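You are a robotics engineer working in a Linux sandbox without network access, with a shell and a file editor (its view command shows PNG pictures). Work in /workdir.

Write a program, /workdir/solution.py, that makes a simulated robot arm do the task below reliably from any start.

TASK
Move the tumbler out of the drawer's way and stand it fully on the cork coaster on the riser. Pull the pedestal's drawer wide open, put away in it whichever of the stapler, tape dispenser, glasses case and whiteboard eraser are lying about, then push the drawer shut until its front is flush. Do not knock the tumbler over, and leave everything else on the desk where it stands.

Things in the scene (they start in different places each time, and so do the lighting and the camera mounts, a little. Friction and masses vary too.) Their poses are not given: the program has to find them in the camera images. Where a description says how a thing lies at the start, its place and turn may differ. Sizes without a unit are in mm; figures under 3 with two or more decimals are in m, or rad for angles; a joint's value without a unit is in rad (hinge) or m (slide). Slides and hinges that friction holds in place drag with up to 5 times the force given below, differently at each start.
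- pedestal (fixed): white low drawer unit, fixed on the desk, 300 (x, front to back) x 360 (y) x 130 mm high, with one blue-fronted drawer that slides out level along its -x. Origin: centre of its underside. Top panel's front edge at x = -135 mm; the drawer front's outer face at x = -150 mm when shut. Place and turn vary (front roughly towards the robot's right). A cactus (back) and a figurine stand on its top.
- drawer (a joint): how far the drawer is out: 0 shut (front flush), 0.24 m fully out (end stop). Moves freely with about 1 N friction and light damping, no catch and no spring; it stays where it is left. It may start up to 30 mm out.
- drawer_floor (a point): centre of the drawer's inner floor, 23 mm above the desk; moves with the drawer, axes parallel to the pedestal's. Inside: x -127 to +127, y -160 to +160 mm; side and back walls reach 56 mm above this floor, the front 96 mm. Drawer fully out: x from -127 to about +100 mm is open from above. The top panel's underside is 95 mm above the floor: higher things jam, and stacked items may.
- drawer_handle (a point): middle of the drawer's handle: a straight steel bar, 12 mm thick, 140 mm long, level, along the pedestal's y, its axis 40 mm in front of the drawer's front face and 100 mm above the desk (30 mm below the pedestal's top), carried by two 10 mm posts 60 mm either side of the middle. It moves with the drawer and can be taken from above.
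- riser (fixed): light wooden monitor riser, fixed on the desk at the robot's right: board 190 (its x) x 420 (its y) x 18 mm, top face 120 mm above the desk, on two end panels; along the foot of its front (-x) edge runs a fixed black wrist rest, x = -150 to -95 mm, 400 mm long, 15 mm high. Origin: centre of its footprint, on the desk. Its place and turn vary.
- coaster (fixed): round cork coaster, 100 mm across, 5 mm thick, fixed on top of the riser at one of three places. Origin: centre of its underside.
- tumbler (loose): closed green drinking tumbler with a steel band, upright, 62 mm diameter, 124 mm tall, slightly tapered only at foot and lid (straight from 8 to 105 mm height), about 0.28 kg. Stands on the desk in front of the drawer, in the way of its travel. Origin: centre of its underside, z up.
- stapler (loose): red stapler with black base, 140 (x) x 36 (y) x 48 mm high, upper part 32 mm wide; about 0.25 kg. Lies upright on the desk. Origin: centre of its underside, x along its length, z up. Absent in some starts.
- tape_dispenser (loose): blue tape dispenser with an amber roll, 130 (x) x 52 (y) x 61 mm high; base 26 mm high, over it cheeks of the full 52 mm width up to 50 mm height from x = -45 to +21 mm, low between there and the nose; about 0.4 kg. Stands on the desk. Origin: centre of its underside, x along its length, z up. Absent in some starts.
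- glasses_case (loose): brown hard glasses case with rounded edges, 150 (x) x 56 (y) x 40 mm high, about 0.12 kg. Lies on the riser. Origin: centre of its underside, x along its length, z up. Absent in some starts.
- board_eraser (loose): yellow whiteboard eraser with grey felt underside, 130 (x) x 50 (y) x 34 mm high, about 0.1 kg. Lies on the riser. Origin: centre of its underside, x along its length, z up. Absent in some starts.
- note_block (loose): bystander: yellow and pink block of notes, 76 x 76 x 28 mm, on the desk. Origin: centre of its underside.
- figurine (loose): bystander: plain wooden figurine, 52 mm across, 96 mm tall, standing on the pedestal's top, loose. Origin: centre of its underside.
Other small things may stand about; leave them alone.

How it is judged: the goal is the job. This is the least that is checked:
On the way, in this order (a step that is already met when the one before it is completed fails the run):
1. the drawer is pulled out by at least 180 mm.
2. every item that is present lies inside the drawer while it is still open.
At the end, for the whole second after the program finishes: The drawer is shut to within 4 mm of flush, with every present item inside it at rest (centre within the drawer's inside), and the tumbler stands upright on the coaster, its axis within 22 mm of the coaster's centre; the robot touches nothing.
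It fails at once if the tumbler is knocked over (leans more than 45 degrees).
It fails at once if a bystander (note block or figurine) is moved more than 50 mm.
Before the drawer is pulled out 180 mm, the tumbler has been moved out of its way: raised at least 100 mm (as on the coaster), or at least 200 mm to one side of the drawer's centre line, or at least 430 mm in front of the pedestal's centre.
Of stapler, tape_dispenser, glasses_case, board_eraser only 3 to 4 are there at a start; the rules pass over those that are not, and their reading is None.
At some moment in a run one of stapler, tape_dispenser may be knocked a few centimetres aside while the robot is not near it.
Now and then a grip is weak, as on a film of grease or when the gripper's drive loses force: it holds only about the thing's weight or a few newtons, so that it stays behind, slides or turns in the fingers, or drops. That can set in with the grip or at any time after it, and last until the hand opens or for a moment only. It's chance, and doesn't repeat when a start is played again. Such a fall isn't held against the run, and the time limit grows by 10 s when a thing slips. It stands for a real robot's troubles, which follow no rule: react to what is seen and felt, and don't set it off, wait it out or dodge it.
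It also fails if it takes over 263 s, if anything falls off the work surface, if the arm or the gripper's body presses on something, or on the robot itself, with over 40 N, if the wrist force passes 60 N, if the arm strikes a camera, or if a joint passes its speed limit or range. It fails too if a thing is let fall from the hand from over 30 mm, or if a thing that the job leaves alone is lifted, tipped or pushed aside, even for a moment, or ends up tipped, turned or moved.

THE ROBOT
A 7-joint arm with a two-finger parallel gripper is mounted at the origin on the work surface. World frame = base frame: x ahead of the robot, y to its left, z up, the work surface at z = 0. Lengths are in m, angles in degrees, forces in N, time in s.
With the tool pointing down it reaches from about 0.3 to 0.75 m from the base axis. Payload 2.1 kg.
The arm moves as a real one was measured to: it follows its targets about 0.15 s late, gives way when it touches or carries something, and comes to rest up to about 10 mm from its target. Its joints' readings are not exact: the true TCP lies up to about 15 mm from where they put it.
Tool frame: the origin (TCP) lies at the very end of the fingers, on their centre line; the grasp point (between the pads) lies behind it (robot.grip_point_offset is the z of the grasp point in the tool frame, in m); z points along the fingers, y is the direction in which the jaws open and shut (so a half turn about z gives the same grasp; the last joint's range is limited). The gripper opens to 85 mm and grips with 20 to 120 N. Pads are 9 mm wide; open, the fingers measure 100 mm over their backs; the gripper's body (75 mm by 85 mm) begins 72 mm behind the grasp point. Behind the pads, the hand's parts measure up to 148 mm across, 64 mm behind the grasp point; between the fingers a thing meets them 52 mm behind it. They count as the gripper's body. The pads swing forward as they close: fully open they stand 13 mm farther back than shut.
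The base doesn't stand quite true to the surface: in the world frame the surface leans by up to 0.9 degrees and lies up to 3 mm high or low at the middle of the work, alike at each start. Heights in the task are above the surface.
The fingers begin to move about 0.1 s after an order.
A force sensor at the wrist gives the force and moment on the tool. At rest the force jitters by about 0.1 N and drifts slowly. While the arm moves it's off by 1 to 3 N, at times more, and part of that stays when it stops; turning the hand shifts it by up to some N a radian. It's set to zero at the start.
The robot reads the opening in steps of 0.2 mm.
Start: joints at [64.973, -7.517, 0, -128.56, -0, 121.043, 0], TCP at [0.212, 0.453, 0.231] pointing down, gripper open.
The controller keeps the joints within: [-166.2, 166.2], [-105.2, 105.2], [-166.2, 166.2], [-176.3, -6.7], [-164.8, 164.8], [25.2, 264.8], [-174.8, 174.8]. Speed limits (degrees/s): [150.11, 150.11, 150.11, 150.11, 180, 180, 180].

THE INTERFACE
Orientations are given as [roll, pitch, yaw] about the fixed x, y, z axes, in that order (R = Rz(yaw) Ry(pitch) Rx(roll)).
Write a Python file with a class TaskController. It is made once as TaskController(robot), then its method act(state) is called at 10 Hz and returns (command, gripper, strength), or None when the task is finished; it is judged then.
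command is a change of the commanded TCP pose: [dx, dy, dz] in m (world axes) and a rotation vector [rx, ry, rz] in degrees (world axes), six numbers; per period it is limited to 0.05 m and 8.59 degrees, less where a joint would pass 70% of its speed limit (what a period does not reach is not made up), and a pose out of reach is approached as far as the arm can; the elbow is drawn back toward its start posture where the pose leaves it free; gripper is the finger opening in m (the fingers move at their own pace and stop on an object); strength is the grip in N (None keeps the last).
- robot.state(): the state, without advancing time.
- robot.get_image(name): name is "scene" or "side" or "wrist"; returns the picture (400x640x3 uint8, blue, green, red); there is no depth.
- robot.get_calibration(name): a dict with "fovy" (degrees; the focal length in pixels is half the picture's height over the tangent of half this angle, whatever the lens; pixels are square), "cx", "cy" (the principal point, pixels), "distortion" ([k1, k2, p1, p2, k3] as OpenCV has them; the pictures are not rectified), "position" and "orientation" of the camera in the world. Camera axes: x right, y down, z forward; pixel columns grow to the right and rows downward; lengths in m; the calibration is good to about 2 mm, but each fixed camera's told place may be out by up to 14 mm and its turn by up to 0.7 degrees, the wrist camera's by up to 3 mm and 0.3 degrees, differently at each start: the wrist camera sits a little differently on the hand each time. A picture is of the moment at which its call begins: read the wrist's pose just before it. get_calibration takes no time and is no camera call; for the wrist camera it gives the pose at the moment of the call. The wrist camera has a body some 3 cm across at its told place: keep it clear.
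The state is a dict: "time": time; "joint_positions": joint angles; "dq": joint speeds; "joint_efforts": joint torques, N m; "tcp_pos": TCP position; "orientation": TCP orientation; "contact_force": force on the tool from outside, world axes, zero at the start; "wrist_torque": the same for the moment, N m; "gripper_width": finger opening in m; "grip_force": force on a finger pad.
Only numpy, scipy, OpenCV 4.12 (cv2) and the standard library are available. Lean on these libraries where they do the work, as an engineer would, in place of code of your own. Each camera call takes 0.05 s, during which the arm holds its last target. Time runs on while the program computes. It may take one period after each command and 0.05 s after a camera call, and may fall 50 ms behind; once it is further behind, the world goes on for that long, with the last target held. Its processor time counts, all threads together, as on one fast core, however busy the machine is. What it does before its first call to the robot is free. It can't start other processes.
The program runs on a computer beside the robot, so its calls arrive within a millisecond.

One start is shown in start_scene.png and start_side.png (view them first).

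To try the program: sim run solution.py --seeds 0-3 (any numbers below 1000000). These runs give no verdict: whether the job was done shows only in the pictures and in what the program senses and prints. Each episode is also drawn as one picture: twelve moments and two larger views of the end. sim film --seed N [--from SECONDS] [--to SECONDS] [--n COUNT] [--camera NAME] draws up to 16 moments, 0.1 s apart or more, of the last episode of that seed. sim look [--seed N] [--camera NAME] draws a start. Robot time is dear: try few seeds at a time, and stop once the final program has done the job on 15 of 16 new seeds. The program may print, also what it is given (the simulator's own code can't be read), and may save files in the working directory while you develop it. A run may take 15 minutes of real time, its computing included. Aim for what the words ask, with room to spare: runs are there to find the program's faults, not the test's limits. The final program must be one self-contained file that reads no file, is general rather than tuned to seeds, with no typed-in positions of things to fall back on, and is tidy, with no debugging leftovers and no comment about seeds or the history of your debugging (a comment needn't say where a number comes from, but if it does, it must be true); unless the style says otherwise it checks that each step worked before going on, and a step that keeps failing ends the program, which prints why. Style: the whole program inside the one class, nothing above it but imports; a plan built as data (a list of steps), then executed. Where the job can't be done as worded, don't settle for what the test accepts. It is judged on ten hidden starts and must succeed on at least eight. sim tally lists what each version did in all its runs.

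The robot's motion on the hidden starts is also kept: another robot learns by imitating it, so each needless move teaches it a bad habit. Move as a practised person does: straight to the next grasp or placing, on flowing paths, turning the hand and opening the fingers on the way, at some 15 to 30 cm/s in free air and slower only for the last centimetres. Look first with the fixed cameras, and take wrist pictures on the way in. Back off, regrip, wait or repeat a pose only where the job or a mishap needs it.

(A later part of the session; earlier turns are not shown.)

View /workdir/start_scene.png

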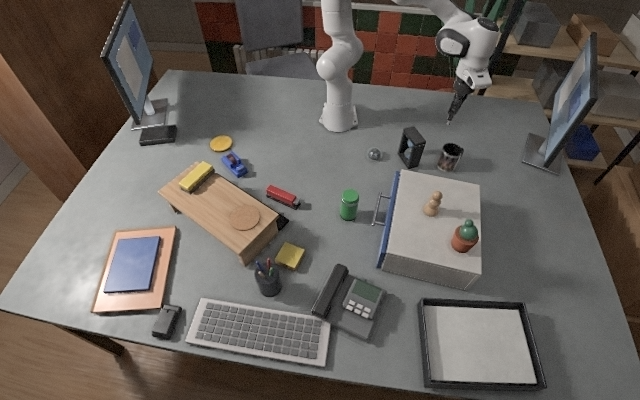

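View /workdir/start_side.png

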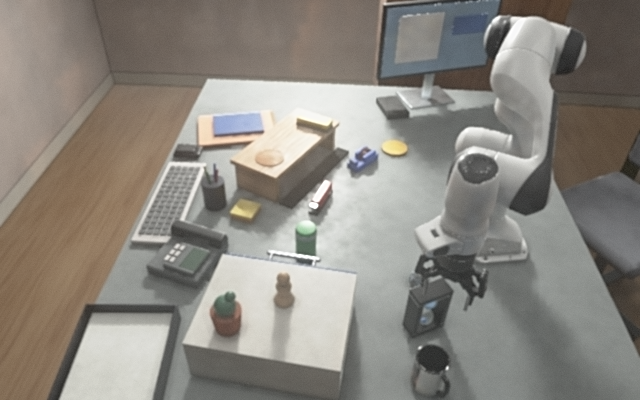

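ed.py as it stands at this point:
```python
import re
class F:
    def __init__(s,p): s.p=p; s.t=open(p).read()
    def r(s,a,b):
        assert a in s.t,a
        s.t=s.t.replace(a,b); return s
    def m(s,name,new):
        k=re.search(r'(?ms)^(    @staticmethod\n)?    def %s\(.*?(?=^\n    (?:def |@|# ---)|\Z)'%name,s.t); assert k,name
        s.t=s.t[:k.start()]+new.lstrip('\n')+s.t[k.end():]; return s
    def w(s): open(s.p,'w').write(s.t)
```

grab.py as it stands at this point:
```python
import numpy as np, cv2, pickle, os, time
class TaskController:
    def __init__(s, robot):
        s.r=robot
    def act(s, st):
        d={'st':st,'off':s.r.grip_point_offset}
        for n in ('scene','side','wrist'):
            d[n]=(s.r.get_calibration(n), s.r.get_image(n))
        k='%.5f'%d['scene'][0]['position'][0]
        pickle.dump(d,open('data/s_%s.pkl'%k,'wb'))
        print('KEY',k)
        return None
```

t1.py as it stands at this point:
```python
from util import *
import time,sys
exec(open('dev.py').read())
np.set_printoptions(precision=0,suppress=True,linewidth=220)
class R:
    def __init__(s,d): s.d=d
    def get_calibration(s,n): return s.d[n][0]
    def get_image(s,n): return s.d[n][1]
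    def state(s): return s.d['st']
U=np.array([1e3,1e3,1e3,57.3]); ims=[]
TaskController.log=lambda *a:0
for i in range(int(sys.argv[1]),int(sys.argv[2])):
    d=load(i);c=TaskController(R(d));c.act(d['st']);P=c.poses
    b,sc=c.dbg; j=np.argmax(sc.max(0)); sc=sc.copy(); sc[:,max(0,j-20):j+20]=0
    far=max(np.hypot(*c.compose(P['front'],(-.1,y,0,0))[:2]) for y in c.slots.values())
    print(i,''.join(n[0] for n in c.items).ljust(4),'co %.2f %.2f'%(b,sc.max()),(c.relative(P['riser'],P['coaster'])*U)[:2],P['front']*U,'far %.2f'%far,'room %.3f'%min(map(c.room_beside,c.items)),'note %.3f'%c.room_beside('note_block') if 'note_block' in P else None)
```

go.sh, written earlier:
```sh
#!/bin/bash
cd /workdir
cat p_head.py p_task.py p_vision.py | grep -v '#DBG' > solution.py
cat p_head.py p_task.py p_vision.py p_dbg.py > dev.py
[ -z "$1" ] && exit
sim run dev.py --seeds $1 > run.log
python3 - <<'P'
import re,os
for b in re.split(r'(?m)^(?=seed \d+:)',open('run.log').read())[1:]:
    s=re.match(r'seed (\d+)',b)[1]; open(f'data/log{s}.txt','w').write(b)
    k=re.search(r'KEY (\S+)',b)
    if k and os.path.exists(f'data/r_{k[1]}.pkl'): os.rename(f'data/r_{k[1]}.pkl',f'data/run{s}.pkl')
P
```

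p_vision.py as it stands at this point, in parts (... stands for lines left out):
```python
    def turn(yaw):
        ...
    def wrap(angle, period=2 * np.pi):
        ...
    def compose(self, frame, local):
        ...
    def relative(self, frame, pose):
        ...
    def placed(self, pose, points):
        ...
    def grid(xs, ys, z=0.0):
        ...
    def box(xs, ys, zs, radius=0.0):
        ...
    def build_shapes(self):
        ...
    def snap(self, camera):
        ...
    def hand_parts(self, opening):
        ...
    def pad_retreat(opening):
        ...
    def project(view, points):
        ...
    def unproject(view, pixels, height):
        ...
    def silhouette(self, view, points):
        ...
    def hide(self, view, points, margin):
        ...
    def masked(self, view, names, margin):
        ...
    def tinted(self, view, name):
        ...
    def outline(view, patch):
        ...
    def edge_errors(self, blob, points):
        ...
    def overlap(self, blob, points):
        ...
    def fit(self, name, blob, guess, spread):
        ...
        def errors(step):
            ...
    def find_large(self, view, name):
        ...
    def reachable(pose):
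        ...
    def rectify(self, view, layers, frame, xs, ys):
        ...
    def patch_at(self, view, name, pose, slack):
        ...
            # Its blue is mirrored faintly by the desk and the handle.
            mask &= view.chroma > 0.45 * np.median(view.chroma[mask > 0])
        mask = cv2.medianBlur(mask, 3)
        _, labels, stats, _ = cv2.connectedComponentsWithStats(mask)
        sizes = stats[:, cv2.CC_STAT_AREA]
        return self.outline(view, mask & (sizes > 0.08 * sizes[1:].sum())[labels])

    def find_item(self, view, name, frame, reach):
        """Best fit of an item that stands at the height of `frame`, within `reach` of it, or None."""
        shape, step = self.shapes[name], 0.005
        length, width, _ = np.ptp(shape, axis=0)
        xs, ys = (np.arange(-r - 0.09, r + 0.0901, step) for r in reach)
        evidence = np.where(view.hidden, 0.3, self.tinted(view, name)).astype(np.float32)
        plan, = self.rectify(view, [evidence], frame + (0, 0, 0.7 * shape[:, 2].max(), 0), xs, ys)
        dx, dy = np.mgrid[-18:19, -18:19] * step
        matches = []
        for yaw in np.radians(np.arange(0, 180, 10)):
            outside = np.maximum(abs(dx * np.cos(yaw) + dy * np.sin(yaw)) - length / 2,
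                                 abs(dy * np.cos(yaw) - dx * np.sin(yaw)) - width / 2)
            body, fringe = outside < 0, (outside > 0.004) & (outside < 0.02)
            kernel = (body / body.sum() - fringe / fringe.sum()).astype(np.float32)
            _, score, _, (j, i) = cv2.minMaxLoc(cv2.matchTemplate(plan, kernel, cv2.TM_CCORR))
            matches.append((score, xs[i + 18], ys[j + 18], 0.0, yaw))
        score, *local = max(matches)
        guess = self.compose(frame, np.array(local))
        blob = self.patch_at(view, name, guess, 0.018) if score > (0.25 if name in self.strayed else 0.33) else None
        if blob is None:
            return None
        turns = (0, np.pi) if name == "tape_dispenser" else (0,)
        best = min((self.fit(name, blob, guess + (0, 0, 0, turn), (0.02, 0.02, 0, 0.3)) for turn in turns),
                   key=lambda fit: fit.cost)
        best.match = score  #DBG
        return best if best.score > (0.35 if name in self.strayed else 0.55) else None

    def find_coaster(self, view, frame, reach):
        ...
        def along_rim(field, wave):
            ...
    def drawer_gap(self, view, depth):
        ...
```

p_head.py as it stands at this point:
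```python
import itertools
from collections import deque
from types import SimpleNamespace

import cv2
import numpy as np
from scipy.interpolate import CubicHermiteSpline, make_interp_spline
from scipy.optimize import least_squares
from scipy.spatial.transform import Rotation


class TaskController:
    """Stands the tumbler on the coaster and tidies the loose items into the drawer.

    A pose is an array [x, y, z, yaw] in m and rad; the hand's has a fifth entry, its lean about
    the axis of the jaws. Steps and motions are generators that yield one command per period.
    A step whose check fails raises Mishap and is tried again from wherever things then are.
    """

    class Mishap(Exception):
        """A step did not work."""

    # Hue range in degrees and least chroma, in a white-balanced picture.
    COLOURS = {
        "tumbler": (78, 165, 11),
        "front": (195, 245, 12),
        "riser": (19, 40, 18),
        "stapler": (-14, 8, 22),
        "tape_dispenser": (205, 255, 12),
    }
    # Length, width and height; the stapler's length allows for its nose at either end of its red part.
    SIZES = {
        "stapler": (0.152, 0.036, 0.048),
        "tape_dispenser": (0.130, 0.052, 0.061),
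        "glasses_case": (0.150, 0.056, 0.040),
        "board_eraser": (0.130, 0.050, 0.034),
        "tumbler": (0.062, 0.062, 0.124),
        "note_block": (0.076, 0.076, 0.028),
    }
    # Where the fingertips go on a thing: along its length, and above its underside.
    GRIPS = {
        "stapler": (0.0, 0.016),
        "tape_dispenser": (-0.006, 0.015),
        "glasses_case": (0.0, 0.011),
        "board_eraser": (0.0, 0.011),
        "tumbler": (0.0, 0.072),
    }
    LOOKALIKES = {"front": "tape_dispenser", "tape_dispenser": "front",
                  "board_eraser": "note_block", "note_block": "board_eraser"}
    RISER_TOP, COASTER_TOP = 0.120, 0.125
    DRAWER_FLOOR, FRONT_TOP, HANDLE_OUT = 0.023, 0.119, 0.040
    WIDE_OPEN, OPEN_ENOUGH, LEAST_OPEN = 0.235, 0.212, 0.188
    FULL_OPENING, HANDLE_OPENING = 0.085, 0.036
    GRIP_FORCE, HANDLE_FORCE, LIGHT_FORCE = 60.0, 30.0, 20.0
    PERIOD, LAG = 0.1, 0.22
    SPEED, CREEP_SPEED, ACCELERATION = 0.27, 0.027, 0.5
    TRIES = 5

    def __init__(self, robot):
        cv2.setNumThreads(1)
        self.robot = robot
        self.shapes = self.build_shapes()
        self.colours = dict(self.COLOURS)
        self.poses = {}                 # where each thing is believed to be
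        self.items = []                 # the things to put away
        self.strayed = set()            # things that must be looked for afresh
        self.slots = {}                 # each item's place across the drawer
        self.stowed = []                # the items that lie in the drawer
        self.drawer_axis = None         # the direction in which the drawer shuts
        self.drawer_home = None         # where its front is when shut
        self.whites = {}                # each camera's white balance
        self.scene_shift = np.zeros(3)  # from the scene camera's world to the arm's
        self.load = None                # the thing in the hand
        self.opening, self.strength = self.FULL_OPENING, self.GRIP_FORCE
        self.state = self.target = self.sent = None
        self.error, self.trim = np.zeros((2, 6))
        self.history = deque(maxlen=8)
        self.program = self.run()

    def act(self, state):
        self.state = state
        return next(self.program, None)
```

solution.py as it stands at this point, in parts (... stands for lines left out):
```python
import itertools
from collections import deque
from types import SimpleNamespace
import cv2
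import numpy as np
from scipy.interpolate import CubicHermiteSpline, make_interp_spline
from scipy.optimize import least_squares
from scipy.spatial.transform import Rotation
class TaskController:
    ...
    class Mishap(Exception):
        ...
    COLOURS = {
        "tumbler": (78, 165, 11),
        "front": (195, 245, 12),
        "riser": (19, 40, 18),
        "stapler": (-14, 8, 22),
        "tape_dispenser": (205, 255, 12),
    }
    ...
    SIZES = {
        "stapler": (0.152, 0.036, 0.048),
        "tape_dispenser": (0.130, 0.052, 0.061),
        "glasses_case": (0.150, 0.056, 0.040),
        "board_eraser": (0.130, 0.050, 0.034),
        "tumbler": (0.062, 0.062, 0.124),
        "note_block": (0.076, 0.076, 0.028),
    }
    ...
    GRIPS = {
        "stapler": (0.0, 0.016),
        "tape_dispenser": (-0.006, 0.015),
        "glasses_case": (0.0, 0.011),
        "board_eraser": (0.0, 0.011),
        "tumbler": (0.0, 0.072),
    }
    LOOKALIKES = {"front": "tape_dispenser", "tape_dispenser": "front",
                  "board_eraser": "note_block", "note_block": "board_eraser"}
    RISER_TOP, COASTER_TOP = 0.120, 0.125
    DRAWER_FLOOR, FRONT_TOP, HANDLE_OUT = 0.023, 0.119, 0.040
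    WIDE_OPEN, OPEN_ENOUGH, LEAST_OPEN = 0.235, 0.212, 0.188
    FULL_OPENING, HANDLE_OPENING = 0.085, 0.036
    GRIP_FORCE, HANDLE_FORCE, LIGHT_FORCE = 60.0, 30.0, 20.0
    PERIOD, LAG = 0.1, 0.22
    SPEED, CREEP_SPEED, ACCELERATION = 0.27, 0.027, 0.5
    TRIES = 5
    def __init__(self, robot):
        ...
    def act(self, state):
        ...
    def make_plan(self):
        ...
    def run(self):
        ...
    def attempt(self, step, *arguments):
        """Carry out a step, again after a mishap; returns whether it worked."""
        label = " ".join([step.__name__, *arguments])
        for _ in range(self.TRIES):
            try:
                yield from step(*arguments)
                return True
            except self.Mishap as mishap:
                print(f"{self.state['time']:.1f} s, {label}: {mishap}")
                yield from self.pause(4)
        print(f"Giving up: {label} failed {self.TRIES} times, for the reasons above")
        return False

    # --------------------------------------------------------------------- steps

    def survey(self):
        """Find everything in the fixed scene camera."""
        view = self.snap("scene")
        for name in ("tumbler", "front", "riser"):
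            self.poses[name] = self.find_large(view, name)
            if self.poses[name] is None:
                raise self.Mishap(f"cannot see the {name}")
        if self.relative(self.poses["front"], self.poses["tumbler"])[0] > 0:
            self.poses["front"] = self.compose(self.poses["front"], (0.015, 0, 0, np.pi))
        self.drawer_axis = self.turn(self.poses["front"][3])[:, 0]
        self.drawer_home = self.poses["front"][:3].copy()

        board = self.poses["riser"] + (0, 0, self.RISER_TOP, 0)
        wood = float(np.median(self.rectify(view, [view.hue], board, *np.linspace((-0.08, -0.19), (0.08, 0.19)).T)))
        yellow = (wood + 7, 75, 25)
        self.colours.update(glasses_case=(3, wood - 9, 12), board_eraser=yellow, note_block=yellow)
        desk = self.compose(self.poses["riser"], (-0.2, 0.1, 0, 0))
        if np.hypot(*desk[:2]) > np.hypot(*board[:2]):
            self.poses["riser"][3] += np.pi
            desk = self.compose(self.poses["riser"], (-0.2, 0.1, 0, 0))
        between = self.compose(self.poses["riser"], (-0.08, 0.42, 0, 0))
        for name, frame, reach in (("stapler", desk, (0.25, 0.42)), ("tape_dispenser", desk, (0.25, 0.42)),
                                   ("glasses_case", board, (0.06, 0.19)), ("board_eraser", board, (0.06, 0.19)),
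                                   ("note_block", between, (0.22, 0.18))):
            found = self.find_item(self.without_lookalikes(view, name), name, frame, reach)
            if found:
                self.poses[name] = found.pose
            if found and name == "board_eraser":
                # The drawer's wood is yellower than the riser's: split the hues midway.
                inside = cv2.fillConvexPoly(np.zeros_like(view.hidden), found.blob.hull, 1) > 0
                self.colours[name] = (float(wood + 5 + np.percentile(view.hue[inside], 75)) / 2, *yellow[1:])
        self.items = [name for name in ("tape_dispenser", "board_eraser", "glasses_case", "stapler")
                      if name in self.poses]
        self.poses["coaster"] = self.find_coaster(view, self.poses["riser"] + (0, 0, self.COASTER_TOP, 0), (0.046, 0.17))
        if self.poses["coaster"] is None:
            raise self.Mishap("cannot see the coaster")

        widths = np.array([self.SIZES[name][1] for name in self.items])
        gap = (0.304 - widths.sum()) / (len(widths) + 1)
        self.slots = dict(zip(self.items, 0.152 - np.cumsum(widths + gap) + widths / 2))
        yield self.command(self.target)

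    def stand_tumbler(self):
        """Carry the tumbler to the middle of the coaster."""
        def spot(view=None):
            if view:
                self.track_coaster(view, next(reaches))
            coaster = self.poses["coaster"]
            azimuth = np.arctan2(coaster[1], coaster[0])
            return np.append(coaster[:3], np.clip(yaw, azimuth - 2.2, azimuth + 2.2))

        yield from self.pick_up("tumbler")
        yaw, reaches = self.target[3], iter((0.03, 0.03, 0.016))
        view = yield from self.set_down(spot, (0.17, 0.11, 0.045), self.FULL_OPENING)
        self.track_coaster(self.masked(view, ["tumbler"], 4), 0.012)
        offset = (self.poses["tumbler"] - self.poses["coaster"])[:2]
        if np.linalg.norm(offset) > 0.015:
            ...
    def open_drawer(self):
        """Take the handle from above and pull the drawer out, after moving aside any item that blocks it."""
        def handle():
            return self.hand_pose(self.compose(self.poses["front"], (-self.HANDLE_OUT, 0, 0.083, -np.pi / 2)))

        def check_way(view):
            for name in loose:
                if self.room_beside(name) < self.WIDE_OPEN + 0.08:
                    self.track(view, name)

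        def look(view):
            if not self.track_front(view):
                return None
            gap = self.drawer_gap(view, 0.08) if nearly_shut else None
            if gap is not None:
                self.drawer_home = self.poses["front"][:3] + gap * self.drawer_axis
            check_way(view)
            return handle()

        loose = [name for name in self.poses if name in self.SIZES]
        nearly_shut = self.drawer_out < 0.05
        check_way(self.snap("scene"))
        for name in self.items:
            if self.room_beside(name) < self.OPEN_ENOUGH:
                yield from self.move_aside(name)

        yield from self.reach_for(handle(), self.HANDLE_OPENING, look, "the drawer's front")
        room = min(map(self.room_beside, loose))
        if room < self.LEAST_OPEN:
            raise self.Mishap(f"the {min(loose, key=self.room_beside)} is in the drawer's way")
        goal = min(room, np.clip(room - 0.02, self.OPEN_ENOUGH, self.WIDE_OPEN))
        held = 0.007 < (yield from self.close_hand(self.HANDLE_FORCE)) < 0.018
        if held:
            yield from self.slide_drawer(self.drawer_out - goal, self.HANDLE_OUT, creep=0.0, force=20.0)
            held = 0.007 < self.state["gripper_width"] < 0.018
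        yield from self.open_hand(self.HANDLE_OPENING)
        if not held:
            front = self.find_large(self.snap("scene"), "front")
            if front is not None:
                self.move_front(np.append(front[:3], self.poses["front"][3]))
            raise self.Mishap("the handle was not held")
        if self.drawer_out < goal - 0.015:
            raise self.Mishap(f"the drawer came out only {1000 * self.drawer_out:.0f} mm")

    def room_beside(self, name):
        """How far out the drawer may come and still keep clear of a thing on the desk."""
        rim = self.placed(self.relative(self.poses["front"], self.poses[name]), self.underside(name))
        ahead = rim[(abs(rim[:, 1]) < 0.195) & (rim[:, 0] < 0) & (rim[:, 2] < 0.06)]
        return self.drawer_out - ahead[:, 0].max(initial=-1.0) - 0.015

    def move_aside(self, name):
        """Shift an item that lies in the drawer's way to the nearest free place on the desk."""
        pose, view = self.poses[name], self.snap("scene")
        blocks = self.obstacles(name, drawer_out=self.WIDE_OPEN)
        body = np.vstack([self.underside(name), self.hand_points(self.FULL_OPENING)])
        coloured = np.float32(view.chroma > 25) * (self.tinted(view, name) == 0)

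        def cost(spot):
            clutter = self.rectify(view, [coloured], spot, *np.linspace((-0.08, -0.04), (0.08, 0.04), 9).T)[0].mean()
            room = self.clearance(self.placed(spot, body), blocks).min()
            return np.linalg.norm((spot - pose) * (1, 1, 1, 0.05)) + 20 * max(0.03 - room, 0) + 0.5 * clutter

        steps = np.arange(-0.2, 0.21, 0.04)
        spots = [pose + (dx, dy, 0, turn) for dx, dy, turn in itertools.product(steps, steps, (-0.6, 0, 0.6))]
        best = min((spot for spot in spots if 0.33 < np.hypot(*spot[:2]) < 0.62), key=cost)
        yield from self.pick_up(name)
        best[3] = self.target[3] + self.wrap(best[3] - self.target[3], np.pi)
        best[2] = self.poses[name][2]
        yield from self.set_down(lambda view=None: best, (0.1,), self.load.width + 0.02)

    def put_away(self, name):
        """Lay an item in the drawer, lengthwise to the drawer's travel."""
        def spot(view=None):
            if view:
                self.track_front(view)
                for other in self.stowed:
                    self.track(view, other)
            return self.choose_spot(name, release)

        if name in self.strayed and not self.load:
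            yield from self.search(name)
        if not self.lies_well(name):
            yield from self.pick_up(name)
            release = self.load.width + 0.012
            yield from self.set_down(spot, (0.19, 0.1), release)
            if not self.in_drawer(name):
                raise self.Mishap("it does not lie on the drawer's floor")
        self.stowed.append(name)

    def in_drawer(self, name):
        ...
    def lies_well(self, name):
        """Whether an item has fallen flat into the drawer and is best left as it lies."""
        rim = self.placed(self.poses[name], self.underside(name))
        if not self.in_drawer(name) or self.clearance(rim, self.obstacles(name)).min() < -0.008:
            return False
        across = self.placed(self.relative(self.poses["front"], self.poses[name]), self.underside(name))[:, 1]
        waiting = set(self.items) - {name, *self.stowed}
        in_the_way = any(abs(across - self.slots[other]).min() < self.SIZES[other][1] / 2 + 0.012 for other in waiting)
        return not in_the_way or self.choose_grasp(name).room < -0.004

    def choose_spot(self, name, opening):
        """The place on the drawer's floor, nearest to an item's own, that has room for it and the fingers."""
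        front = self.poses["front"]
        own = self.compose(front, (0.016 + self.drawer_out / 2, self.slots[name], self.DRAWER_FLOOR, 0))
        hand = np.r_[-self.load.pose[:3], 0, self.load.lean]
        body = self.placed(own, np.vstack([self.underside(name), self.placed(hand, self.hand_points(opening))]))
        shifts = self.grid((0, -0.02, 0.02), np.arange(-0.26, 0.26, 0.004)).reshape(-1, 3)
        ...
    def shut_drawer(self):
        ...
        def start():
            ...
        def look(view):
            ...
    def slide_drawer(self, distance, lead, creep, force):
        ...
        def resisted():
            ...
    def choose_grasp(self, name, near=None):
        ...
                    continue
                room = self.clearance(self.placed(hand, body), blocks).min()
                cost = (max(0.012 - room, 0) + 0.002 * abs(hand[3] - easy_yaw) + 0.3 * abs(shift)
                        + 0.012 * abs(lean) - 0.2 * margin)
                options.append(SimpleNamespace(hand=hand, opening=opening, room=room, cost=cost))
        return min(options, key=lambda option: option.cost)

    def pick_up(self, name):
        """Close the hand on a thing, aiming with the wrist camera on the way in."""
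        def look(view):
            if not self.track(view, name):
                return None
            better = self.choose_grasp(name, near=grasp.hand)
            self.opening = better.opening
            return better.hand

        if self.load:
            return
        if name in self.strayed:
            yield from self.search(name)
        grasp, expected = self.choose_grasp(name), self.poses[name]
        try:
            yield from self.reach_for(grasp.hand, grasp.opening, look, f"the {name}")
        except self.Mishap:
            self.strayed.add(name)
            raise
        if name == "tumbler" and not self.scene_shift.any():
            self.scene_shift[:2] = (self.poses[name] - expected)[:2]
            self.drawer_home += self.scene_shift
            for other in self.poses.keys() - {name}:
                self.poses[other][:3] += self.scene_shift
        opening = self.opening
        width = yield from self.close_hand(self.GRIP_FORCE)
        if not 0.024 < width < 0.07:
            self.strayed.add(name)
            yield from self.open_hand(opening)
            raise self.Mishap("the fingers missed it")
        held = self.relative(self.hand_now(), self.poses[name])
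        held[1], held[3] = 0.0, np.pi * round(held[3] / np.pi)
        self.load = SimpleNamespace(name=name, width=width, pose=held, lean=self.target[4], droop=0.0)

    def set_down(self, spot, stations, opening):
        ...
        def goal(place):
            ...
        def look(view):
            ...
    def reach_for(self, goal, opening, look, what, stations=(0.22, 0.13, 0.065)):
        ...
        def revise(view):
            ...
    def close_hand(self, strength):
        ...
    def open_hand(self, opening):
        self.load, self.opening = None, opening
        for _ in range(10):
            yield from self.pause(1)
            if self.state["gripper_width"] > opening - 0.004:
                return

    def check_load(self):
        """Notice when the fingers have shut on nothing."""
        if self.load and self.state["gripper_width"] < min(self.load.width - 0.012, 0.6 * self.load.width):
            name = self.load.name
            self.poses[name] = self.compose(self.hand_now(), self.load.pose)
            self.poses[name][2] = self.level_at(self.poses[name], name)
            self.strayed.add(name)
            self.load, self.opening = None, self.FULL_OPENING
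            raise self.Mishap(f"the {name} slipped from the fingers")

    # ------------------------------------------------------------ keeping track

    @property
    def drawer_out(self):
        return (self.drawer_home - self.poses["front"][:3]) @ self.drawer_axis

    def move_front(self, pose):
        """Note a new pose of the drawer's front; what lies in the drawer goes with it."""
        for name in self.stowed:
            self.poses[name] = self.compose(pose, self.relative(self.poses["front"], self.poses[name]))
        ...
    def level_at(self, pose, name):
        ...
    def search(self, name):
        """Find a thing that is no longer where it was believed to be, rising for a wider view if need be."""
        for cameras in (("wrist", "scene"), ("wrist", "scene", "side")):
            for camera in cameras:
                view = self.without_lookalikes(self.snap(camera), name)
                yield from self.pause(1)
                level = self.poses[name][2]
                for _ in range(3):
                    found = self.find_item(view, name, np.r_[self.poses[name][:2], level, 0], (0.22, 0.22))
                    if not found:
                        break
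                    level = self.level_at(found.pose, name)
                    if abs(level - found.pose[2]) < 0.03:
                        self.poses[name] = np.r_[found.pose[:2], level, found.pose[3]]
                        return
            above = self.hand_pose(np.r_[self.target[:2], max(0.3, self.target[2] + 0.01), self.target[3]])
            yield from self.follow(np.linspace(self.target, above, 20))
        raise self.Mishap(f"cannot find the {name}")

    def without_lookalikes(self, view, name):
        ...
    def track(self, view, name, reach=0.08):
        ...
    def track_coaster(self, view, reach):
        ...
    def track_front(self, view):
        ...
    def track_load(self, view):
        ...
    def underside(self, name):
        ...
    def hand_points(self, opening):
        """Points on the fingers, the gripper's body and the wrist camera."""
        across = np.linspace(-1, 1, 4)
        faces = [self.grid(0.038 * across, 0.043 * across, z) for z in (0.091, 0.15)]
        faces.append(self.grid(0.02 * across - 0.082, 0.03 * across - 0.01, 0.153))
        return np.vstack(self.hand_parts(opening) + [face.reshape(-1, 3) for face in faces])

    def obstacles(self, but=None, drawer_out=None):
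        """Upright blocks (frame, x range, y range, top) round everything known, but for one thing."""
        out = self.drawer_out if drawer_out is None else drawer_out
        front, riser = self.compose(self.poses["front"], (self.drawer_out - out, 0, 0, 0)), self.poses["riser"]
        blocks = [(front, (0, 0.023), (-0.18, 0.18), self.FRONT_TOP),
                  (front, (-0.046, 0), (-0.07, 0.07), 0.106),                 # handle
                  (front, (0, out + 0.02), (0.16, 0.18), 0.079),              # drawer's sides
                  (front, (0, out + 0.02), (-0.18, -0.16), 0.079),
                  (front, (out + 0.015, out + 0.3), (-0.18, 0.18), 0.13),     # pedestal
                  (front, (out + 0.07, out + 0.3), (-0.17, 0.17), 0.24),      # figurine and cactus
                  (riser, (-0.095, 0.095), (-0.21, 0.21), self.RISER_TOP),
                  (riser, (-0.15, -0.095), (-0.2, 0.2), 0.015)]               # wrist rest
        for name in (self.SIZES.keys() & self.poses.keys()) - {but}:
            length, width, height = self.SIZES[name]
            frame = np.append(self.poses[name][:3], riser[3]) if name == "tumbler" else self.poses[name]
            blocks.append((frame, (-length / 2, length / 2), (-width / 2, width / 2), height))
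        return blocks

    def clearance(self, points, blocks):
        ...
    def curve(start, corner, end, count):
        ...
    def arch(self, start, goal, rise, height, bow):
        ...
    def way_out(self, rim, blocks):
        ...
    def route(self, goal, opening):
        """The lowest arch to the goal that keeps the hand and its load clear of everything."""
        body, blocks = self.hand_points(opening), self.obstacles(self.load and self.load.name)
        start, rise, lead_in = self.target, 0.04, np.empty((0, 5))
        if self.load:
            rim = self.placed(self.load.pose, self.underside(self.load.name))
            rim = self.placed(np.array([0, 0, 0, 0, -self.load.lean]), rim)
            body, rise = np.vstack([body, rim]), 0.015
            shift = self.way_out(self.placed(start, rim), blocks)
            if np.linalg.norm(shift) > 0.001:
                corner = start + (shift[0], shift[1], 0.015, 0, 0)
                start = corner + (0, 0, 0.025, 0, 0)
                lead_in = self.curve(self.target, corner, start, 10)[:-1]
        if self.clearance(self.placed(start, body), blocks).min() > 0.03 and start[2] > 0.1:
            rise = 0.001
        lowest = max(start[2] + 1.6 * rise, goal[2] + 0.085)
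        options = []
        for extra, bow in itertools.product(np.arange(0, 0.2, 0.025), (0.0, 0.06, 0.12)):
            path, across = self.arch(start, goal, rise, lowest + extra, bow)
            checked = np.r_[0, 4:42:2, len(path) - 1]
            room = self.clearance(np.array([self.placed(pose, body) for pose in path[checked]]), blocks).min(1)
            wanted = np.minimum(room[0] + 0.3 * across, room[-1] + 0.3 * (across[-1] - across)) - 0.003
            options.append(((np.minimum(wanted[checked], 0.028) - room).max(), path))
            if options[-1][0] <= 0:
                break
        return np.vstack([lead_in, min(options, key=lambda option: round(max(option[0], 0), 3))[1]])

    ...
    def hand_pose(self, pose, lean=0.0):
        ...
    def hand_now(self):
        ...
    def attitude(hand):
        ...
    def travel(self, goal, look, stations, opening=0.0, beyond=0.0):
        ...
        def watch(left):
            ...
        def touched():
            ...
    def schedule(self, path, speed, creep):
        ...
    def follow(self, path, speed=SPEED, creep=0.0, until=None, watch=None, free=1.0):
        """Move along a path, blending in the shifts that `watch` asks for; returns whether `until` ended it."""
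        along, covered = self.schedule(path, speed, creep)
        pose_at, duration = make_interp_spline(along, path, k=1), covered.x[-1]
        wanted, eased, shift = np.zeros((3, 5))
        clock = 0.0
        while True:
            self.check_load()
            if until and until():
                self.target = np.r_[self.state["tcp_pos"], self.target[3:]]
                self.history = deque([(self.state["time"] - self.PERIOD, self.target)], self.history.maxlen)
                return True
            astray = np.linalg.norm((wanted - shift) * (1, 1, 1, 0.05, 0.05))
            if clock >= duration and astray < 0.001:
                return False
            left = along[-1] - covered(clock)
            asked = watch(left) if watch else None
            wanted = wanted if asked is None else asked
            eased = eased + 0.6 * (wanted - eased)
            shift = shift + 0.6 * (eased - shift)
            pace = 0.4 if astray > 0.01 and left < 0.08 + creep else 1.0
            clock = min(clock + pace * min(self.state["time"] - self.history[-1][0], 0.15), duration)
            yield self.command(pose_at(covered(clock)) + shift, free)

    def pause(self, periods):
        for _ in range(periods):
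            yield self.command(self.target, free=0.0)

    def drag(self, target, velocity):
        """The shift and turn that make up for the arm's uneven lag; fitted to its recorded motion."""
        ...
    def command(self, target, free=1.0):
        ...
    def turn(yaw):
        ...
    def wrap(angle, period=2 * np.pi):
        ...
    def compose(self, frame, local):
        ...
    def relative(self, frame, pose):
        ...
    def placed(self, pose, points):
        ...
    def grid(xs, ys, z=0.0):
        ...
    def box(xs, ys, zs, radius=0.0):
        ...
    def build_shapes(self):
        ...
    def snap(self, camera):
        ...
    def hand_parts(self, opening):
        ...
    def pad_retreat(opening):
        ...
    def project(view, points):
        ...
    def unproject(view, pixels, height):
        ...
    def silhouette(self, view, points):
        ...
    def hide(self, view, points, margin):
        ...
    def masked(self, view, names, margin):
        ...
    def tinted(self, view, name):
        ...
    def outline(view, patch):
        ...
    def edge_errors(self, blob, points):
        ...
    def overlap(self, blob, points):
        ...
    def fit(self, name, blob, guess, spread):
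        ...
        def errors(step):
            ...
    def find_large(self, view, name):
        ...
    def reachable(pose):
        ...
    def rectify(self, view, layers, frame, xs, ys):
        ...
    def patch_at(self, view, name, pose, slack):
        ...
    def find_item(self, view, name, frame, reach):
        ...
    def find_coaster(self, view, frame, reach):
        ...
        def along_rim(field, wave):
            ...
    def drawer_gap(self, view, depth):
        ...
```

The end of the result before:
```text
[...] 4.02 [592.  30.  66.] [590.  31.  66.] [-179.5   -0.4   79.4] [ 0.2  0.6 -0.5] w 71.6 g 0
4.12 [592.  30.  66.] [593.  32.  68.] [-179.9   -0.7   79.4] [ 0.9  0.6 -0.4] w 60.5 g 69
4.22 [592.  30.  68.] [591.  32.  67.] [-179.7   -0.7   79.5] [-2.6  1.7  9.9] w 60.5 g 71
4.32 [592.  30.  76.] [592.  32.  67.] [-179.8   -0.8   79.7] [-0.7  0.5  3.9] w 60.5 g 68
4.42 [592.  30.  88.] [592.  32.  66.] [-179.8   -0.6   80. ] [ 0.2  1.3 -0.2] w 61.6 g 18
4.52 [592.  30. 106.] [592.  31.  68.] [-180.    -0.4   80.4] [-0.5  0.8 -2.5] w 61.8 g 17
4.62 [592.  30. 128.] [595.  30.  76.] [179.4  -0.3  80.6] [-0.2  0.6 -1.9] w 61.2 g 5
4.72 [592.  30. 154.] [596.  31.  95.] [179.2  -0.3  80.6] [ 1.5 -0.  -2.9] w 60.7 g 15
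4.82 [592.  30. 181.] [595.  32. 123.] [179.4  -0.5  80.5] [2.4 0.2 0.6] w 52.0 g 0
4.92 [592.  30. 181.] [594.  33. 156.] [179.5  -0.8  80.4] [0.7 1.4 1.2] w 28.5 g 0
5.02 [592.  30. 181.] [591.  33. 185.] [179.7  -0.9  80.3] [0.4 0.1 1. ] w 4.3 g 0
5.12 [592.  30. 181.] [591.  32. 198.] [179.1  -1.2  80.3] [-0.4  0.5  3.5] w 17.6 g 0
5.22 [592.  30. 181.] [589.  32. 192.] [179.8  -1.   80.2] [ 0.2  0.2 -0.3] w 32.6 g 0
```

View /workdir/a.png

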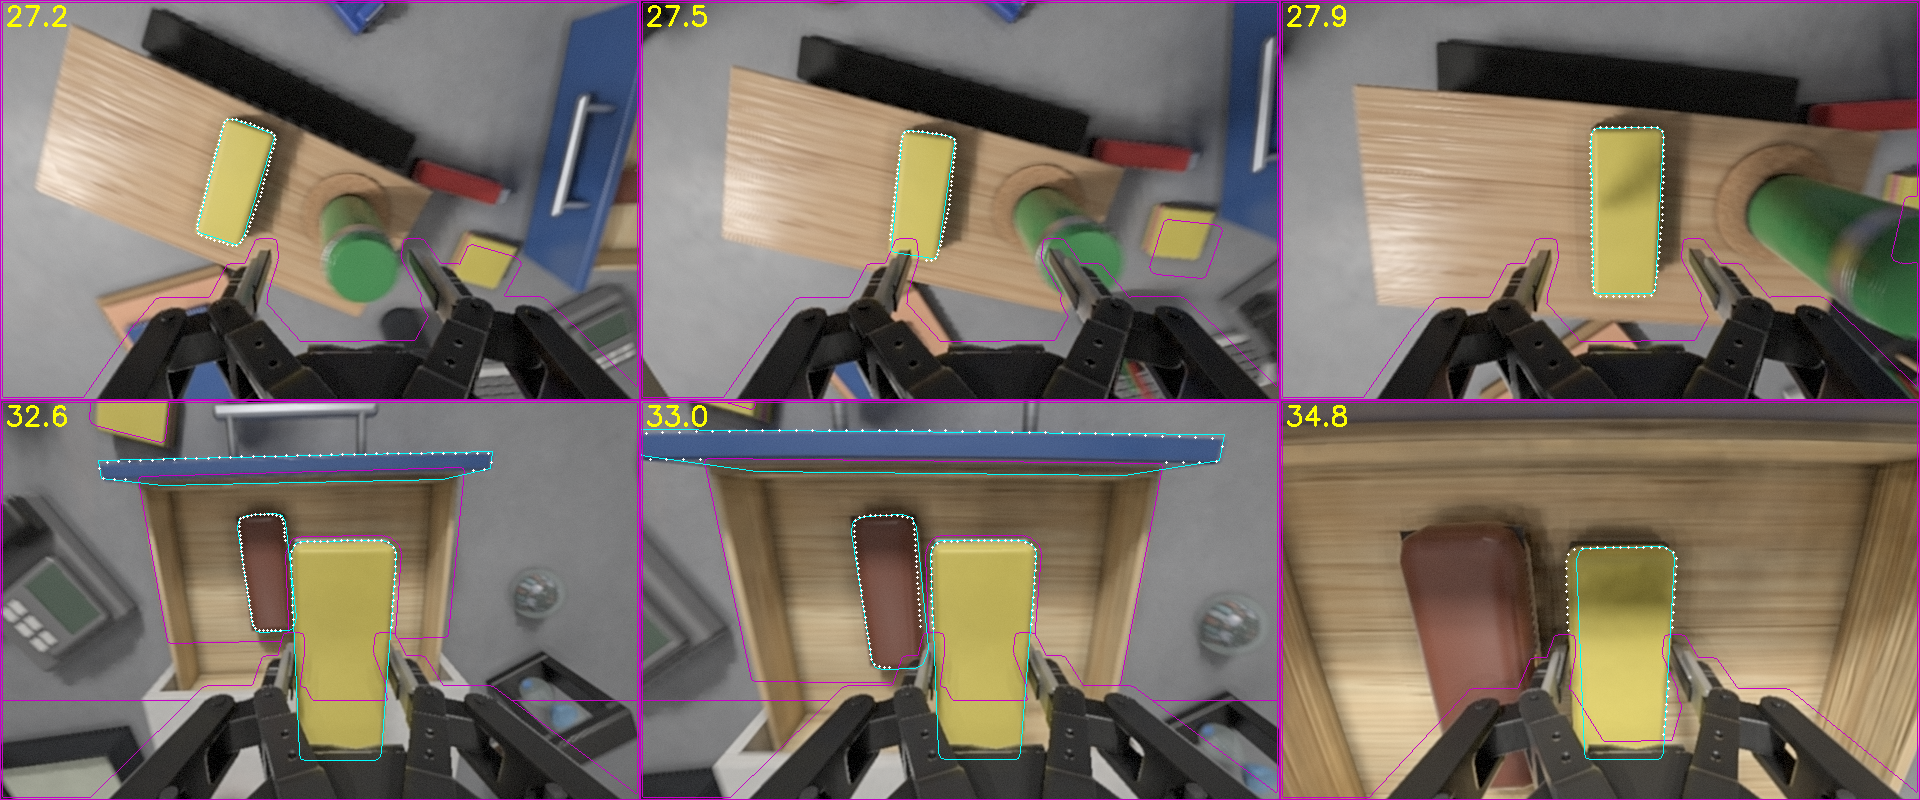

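```bash
cd /workdir; python3 - <<'E'
from ed import F
t=F('p_task.py')
t.r("                yield from self.pause(4)\n","                yield from self.recover()\n")
t.r('''        return False

    # --------------------------------------------------------------------- steps''','''        return False

    def recover(self):
        """After a mishap, put a weakly held thing back where it was taken, or else let things come to rest."""
        if not (self.load and self.load.weak):
            yield from self.pause(4)
            return
        self.halt()
        path = np.linspace(self.target, self.load.taken_at, 20)
        yield from self.follow(path, 0.1, until=lambda: self.state["contact_force"][2] > 8)
        yield from self.pause(2)
        yield from self.open_hand(self.load.width + 0.018)

    # --------------------------------------------------------------------- steps''')
t.r('''                self.target = np.r_[self.state["tcp_pos"], self.target[3:]]
                self.history = deque([(self.state["time"] - self.PERIOD, self.target)], self.history.maxlen)
''','''                self.halt()
''').r('''    def pause(''','''    def halt(self):
        """Make the place where the hand is now its target."""
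        self.target = np.r_[self.state["tcp_pos"], self.target[3:]]
        self.history = deque([(self.state["time"] - self.PERIOD, self.target)], self.history.maxlen)

    def pause(''')
t.m('check_load','''
    def check_load(self):
        """Notice when the fingers have shut on nothing, or their grip gives way before the load is carried off."""
        load = self.load
        if self.state["gripper_width"] < min(load.width - 0.012, 0.6 * load.width):
            pose = self.poses[load.name] = self.compose(self.hand_now(), load.pose)
            pose[2] = self.level_at(pose, load.name)
            self.lost.add(load.name)
            self.load, self.opening = None, self.FULL_OPENING
            raise self.Mishap(f"the {load.name} slipped from the fingers")
        just_taken = (abs(self.state["tcp_pos"] - load.taken_at[:3]) < (0.012, 0.012, 0.04)).all()
        if just_taken and self.state["grip_force"] < 0.78 * self.strength and not load.weak:
            load.weak = True
            raise self.Mishap(f"the grip on the {load.name} is weak")
''')
t.r("            self.check_load()\n","            if self.load:\n                self.check_load()\n")
t.r("lean=self.target[4], droop=0.0)","lean=self.target[4],\n                                    taken_at=self.target, droop=0.0, weak=False)")
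t.r("self.strayed.add(","self.lost.add(")
t.r("        if name in self.strayed and not self.load:","        if name in self.lost:").r("        if name in self.strayed:\n            yield","        if name in self.lost:\n            yield")
t.r('''        for cameras in (("wrist"''','''        self.strayed.add(name)
        for cameras in (("wrist"''').r('''level, found.pose[3]]
''','''level, found.pose[3]]
                        self.lost.remove(name)
''')
t.r('''            yield from self.reach_for(grasp.hand, grasp.opening, look, f"the {name}")
''','''            if not self.between_fingers(name):
                yield from self.reach_for(grasp.hand, grasp.opening, look, f"the {name}")
''')
t.r('''    def pick_up(''','''    def between_fingers(self, name):
        """Whether the hand already stands where it can grip a thing."""
        if np.linalg.norm((self.poses[name] - self.target[:4])[:3]) > 0.08 or not self.track(self.snap("wrist"), name):
            return False
        miss = self.choose_grasp(name, near=self.target).hand - self.target
        return np.linalg.norm(miss * (1, 1, 1, 0.05, 0)) < 0.008

    def pick_up(''')
t.r('''        check_way(self.snap("scene"))
''','''        if self.load:
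            yield from self.move_aside(self.load.name)
        for name in self.lost & set(self.items):
            yield from self.search(name)
        check_way(self.snap("scene"))
''')
t.m('move_aside','''
    def move_aside(self, name):
        """Shift an item that lies in the drawer's way to the nearest bare place on the desk."""
        def cost(spot):
            clutter, = self.rectify(view, [busy], spot, np.linspace(-0.09, 0.09, 37), np.linspace(-0.05, 0.05, 21))
            room = self.clearance(self.placed(spot, body), blocks).min()
            return np.linalg.norm((spot - pose) * (1, 1, 1, 0.05)) + 20 * max(0.025 - room, 0) + clutter.mean()

        pose, view = self.poses[name], self.masked(self.snap("scene"), self.items + ["riser"], 6)
        busy = np.float32(((view.chroma > 25) | (cv2.Canny(np.uint8(view.value.clip(0, 255)), 60, 120) > 0)) > view.hidden)
        sweep = (self.poses["front"], (self.drawer_out - self.WIDE_OPEN - 0.03, 0), (-0.18, 0.18), self.FRONT_TOP)
        blocks = self.obstacles(name) + [sweep]
        body = np.vstack([self.underside(name), self.hand_points(self.FULL_OPENING)])
        steps = np.arange(-0.24, 0.25, 0.04)
        spots = [pose + (dx, dy, 0, turn) for dx, dy, turn in itertools.product(steps, steps, (-0.6, 0, 0.6))]
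        best = min((spot for spot in spots if 0.33 < np.hypot(*spot[:2]) < 0.62), key=cost)
        self.log("aside", name, pose, best, cost(best))  #DBG
        yield from self.pick_up(name)
        best[3] = self.target[3] + self.wrap(best[3] - self.target[3], np.pi)
        yield from self.set_down(lambda view=None: best, (0.1,), self.load.width + 0.02)
''')
t.r("but=None, drawer_out=None","but").r('''        out = self.drawer_out if drawer_out is None else drawer_out
        front, riser = self.compose(self.poses["front"], (self.drawer_out - out, 0, 0, 0)), self.poses["riser"]
''','''        out, front, riser = self.drawer_out, self.poses["front"], self.poses["riser"]
''')
t.m('survey','''
    def survey(self):
        """Find everything with the fixed cameras and share out the drawer's width among the items."""
        view = self.snap("scene")
        for name in ("tumbler", "front", "riser"):
            self.poses[name] = self.find_large(view, name)
            if self.poses[name] is None:
                raise self.Mishap(f"cannot see the {name}")
        if self.relative(self.poses["front"], self.poses["tumbler"])[0] > 0:
            self.poses["front"] = self.compose(self.poses["front"], (0.015, 0, 0, np.pi))
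        if self.relative(self.poses["riser"], np.zeros(4))[0] > 0:
            self.poses["riser"][3] += np.pi
        self.drawer_axis = self.turn(self.poses["front"][3])[:, 0]
        self.drawer_home = self.poses["front"][:3].copy()

        self.survey_items(view)
        board = self.poses["riser"] + (0, 0, self.COASTER_TOP, 0)
        self.poses["coaster"] = self.find_coaster(view, board, (0.046, 0.17))
        if self.poses["coaster"] is None:
            raise self.Mishap("cannot see the coaster")

        widths = np.array([self.SIZES[name][1] for name in self.items])
        gap = (0.304 - widths.sum()) / (len(widths) + 1)
        self.slots = dict(zip(self.items, 0.152 - np.cumsum(widths + gap) + widths / 2))
        self.log("survey", *itertools.chain(*self.poses.items()))  #DBG
        yield self.command(self.target)

    def survey_items(self, view):
        """Look for the loose things on and about the riser; the side camera gives a second opinion on absent ones."""
        board = self.poses["riser"] + (0, 0, self.RISER_TOP, 0)
        before = self.compose(self.poses["riser"], (-0.2, 0.1, 0, 0))
        beside = self.compose(self.poses["riser"], (-0.08, 0.42, 0, 0))
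        hues = self.rectify(view, [view.hue], board, np.linspace(-0.08, 0.08), np.linspace(-0.19, 0.19))
        wood = float(np.median(hues))
        yellow = (wood + 7, 75, 25)
        self.colours.update(glasses_case=(3, wood - 9, 12), board_eraser=yellow, note_block=yellow)
        side = self.snap("side")
        for name, frame, reach in (("stapler", before, (0.25, 0.42)), ("tape_dispenser", before, (0.25, 0.42)),
                                   ("glasses_case", board, (0.06, 0.19)), ("board_eraser", board, (0.06, 0.19)),
                                   ("note_block", beside, (0.22, 0.18))):
            found = self.find_item(self.without_lookalikes(view, name), name, frame, reach)
            if found and name == "board_eraser":
                # The drawer's wood is yellower than the riser's: split its hue and the eraser's midway.
                inside = cv2.fillConvexPoly(np.zeros_like(view.hidden), found.blob.hull, 1) > 0
                self.colours[name] = (float(wood + 5 + np.percentile(view.hue[inside], 75)) / 2, *yellow[1:])
            found = found or self.find_item(self.without_lookalikes(side, name), name, frame, reach, 0.78)
            if found:
                self.poses[name] = found.pose
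        # In their order across the drawer: the tall ones by the walls.
        self.items = [name for name in ("tape_dispenser", "board_eraser", "glasses_case", "stapler")
                      if name in self.poses]
''')
t.w()
v=F('p_vision.py')
v.r("def find_item(self, view, name, frame, reach)","def find_item(self, view, name, frame, reach, least_score=0.55)")
v.r("        shape, step = self.shapes[name], 0.005\n","        shape, step = self.shapes[name], 0.005\n        least_score = 0.35 if name in self.strayed else least_score\n")
v.r("(0.25 if name in self.strayed else 0.33)","0.6 * least_score").r("(0.35 if name in self.strayed else 0.55)","least_score").w()
F('p_head.py').r("        self.strayed = set()            # things that must be looked for afresh\n","        self.lost = set()               # things that must be looked for afresh\n        self.strayed = set()            # things that may no longer lie upright\n").w()
E
./go.sh; sim run grab.py --seeds 40-99 > grab.log; python3 - <<'E'
import re,os
L=re.findall(r'seed (\d+):.*?KEY (\S+)',open('grab.log').read(),re.S)
for s,k in L: os.system(f'cp data/s_{k}.pkl data/start{s}.pkl')
print(len({k for s,k in L}))
E
rm data/s_*; python3 t1.py 0 100 > s.log; head -40 s.log | awk '{printf "%s:%s/%s/%s ",$1,$2,$4,$5}'; echo; tail -60 s.log
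```

```text
60
0:tbgs/0.71/0.34 1:tbgs/0.75/0.23 2:bg/0.73/0.24 3:tbgs/0.81/0.24 4:tbs/0.58/0.32 5:tbgs/0.77/0.18 6:tbg/0.74/0.27 7:tbgs/0.70/0.27 8:bgs/0.62/0.28 9:tgs/0.62/0.36 10:tbg/0.43/0.32 11:tbs/0.81/0.32 12:tbgs/0.51/0.22 13:tbgs/0.83/0.28 14:tbgs/0.61/0.29 15:tbgs/0.79/0.22 16:tbgs/0.75/0.26 17:tbs/0.46/0.34 18:bgs/0.73/0.31 19:tbgs/0.76/0.27 20:tbgs/0.51/0.32 21:tbg/0.51/0.33 22:tbgs/0.59/0.29 23:tbgs/0.45/0.32 24:tbgs/0.55/0.35 25:tbs/0.89/0.30 26:tbg/0.60/0.21 27:tbs/0.38/0.25 28:tbg/0.60/0.29 29:tbgs/0.57/0.31 30:tgs/0.73/0.37 31:tbgs/0.46/0.31 32:bgs/0.51/0.31 33:tbgs/0.68/0.27 34:tbg/0.68/0.29 35:tbs/0.62/0.34 36:tbg/0.69/0.32 37:tbgs/0.62/0.35 38:tbgs/0.54/0.33 39:tbgs/0.61/0.25 
6 tbg  co 0.74 0.27 [-20.   4.] [514. 246.   0.  89.] far 0.62 room 0.221 note 0.302
7 tbgs co 0.70 0.27 [-20.  10.] [482. 313.   0.  85.] far 0.62 room 0.322 note 0.985
8 bgs  co 0.62 0.28 [-26. 138.] [538. 284.   0.  96.] far 0.67 room 0.499 note 0.325
9 tgs  co 0.62 0.36 [ -30. -124.] [633. 167.   0.  96.] far 0.74 room 0.182 note 0.246
10 tbg  co 0.43 0.32 [ -12. -114.] [571. 192.   0.  83.] far 0.65 room 0.437 note 0.232
11 tbs  co 0.81 0.32 [ -24. -114.] [411. 253.   0.  83.] far 0.51 room 0.414 note 0.985
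12 tbgs co 0.51 0.22 [-18.   8.] [452. 378.   0.  84.] far 0.61 room 0.285 note 0.985
13 tbgs co 0.83 0.28 [-10.   2.] [541. 223.   0.  86.] far 0.66 room 0.266 note 0.282
14 tbgs co 0.61 0.29 [ -22. -110.] [527. 277.   0.  97.] far 0.68 room 0.326 note 0.290
15 tbgs co 0.79 0.22 [-12.  14.] [535. 235.   0.  82.] far 0.64 room 0.177 note 0.985
16 tbgs co 0.75 0.26 [-22. 148.] [517. 156.   0.  88.] far 0.63 room 0.133 note 0.228
17 tbs  co 0.46 0.34 [-18. 150.] [514. 247.   0.  88.] far 0.62 room 0.290 note 0.282
18 bgs  co 0.73 0.31 [ -8. -98.] [523. 235.   0.  82.] far 0.62 room 0.371 note 0.985
19 tbgs co 0.76 0.27 [-24. 152.] [509. 282.   0.  83.] far 0.63 room 0.276 note 0.985
20 tbgs co 0.51 0.32 [-20.  14.] [479. 374.   0.  90.] far 0.65 room 0.470 note 0.399
21 tbg  co 0.51 0.33 [ -18. -104.] [515. 292.   0.  83.] far 0.62 room 0.216 note 0.985
22 tbgs co 0.59 0.29 [-22.  20.] [502. 231.   0.  93.] far 0.63 room 0.191 note 0.298
23 tbgs co 0.45 0.32 [ -14. -106.] [436. 299.   0.  83.] far 0.57 room 0.245 note 0.985
24 tbgs co 0.55 0.35 [ -20. -106.] [478. 312.   0.  91.] far 0.63 room 0.426 note 0.336
25 tbs  co 0.89 0.30 [ -16. -110.] [430. 150.   0.  87.] far 0.52 room 0.194 note 0.985
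26 tbg  co 0.60 0.21 [ -16. -106.] [540. 316.   0.  94.] far 0.67 room 0.424 note 0.334
27 tbs  co 0.38 0.25 [-20.  -4.] [507. 220.   0.  87.] far 0.61 room 0.205 note 0.235
28 tbg  co 0.60 0.29 [-18. 150.] [495. 377.   0.  81.] far 0.63 room 0.476 note 0.985
29 tbgs co 0.57 0.31 [-24. 146.] [535. 200.   0.  86.] far 0.65 room 0.239 note 0.230
30 tgs  co 0.73 0.37 [-18. 142.] [551. 266.   0.  92.] far 0.67 room 0.201 note 0.285
31 tbgs co 0.46 0.31 [-18. 146.] [482. 264.   0.  90.] far 0.62 room 0.197 note 0.276
32 bgs  co 0.51 0.31 [-10. 146.] [425. 265.   0.  87.] far 0.54 room 0.386 note 0.985
33 tbgs co 0.68 0.27 [-24. 150.] [530. 206.   0.  86.] far 0.64 room 0.292 note 0.265
34 tbg  co 0.68 0.29 [-26. 144.] [530. 223.   0.  94.] far 0.64 room 0.985 note 0.235
35 tbs  co 0.62 0.34 [ -24. -110.] [573. 178.   0.  99.] far 0.69 room 0.185 note 0.275
36 tbg  co 0.69 0.32 [-22.  10.] [525. 289.   0.  88.] far 0.64 room 0.525 note 0.346
37 tbgs co 0.62 0.35 [ -24. -112.] [572. 200.   0.  94.] far 0.70 room 0.202 note 0.222
38 tbgs co 0.54 0.33 [ -20. -108.] [470. 330.   0.  93.] far 0.63 room 0.454 note 0.249
39 tbgs co 0.61 0.25 [ -20. -120.] [478. 270.   0.  86.] far 0.61 room 0.236 note 0.985
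40 bgs  co 0.66 0.30 [ -20. -114.] [461. 388.   0.  82.] far 0.61 room 0.366 note 0.985
41 tbgs co 0.59 0.22 [ -20. -108.] [484. 344.   0.  96.] far 0.66 room 0.263 note 0.424
42 tbgs co 0.61 0.19 [-20. 150.] [555. 280.   0.  94.] far 0.70 room 0.375 note 0.262
43 bgs  co 0.75 0.32 [-26.   4.] [500. 251.   0.  97.] far 0.63 room 0.367 note 0.285
44 tbgs co 0.75 0.29 [ -14. -110.] [499. 216.   0. 100.] far 0.64 room 0.257 note 0.285
45 tbgs co 0.48 0.34 [-26.  12.] [474. 158.   0.  97.] far 0.60 room 0.095 note 0.985
46 tbs  co 0.63 0.33 [-20.  14.] [521. 306.   0.  92.] far 0.65 room 0.264 note 0.327
47 tbg  co 0.57 0.30 [-10.  24.] [452. 328.   0.  83.] far 0.57 room 0.637 None
48 tbg  co 0.56 0.23 [-10. 156.] [555. 164.   0.  94.] far 0.65 room 0.225 note 0.222
49 tbg  co 0.63 0.28 [-16.  20.] [544. 254.   0.  93.] far 0.66 room 0.389 note 0.293
50 tbgs co 0.50 0.25 [ -24. -122.] [490. 235.   0.  99.] far 0.64 room 0.203 note 0.262
51 tbgs co 0.53 0.23 [-22.  -6.] [460. 178.   0.  86.] far 0.57 room 0.203 note 0.985
52 tbgs co 0.53 0.26 [-16. 146.] [555. 168.   0.  81.] far 0.65 room 0.205 note 0.985
53 tbs  co 0.60 0.19 [ -20. -126.] [608. 260.   0.  99.] far 0.74 room 0.343 note 0.276
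54 tbg  co 0.55 0.25 [-20.  14.] [549. 231.   0.  91.] far 0.65 room 0.482 note 0.251
55 tbgs co 0.66 0.19 [-12.  18.] [452. 334.   0.  86.] far 0.60 room 0.372 note 0.985
56 tbgs co 0.87 0.25 [-14.   8.] [512. 316.   0.  95.] far 0.67 room 0.265 note 0.344
57 tbgs co 0.61 0.27 [-16.  14.] [471. 311.   0.  87.] far 0.61 room 0.274 note 0.985
58 tbgs co 0.73 0.29 [ -20. -116.] [451. 233.   0.  85.] far 0.57 room 0.225 note 0.985
59 tgs  co 0.46 0.36 [-30. 138.] [548. 256.   0.  88.] far 0.66 room 0.292 note 0.257
60 tbs  co 0.73 0.28 [-6. 24.] [620. 155.   0.  99.] far 0.73 room 0.070 note 0.240
61 tbg  co 0.47 0.33 [-10.  10.] [458. 293.   0.  94.] far 0.59 room 0.556 note 0.985
62 tbgs co 0.49 0.20 [ -16. -118.] [485. 322.   0.  87.] far 0.63 room 0.357 note 0.985
63 tbs  co 0.70 0.29 [-28.  22.] [509. 289.   0.  91.] far 0.63 room 0.216 note 0.322
64 bgs  co 0.77 0.28 [-24.  12.] [492. 203.   0.  87.] far 0.59 room 0.173 note 0.251
0.0 s, survey: cannot see the coaster
Traceback (most recent call last):
  File "/workdir/t1.py", line 15, in <module>
    far=max(np.hypot(*c.compose(P['front'],(-.1,y,0,0))[:2]) for y in c.slots.values())
ValueError: max() iterable argument is empty
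```

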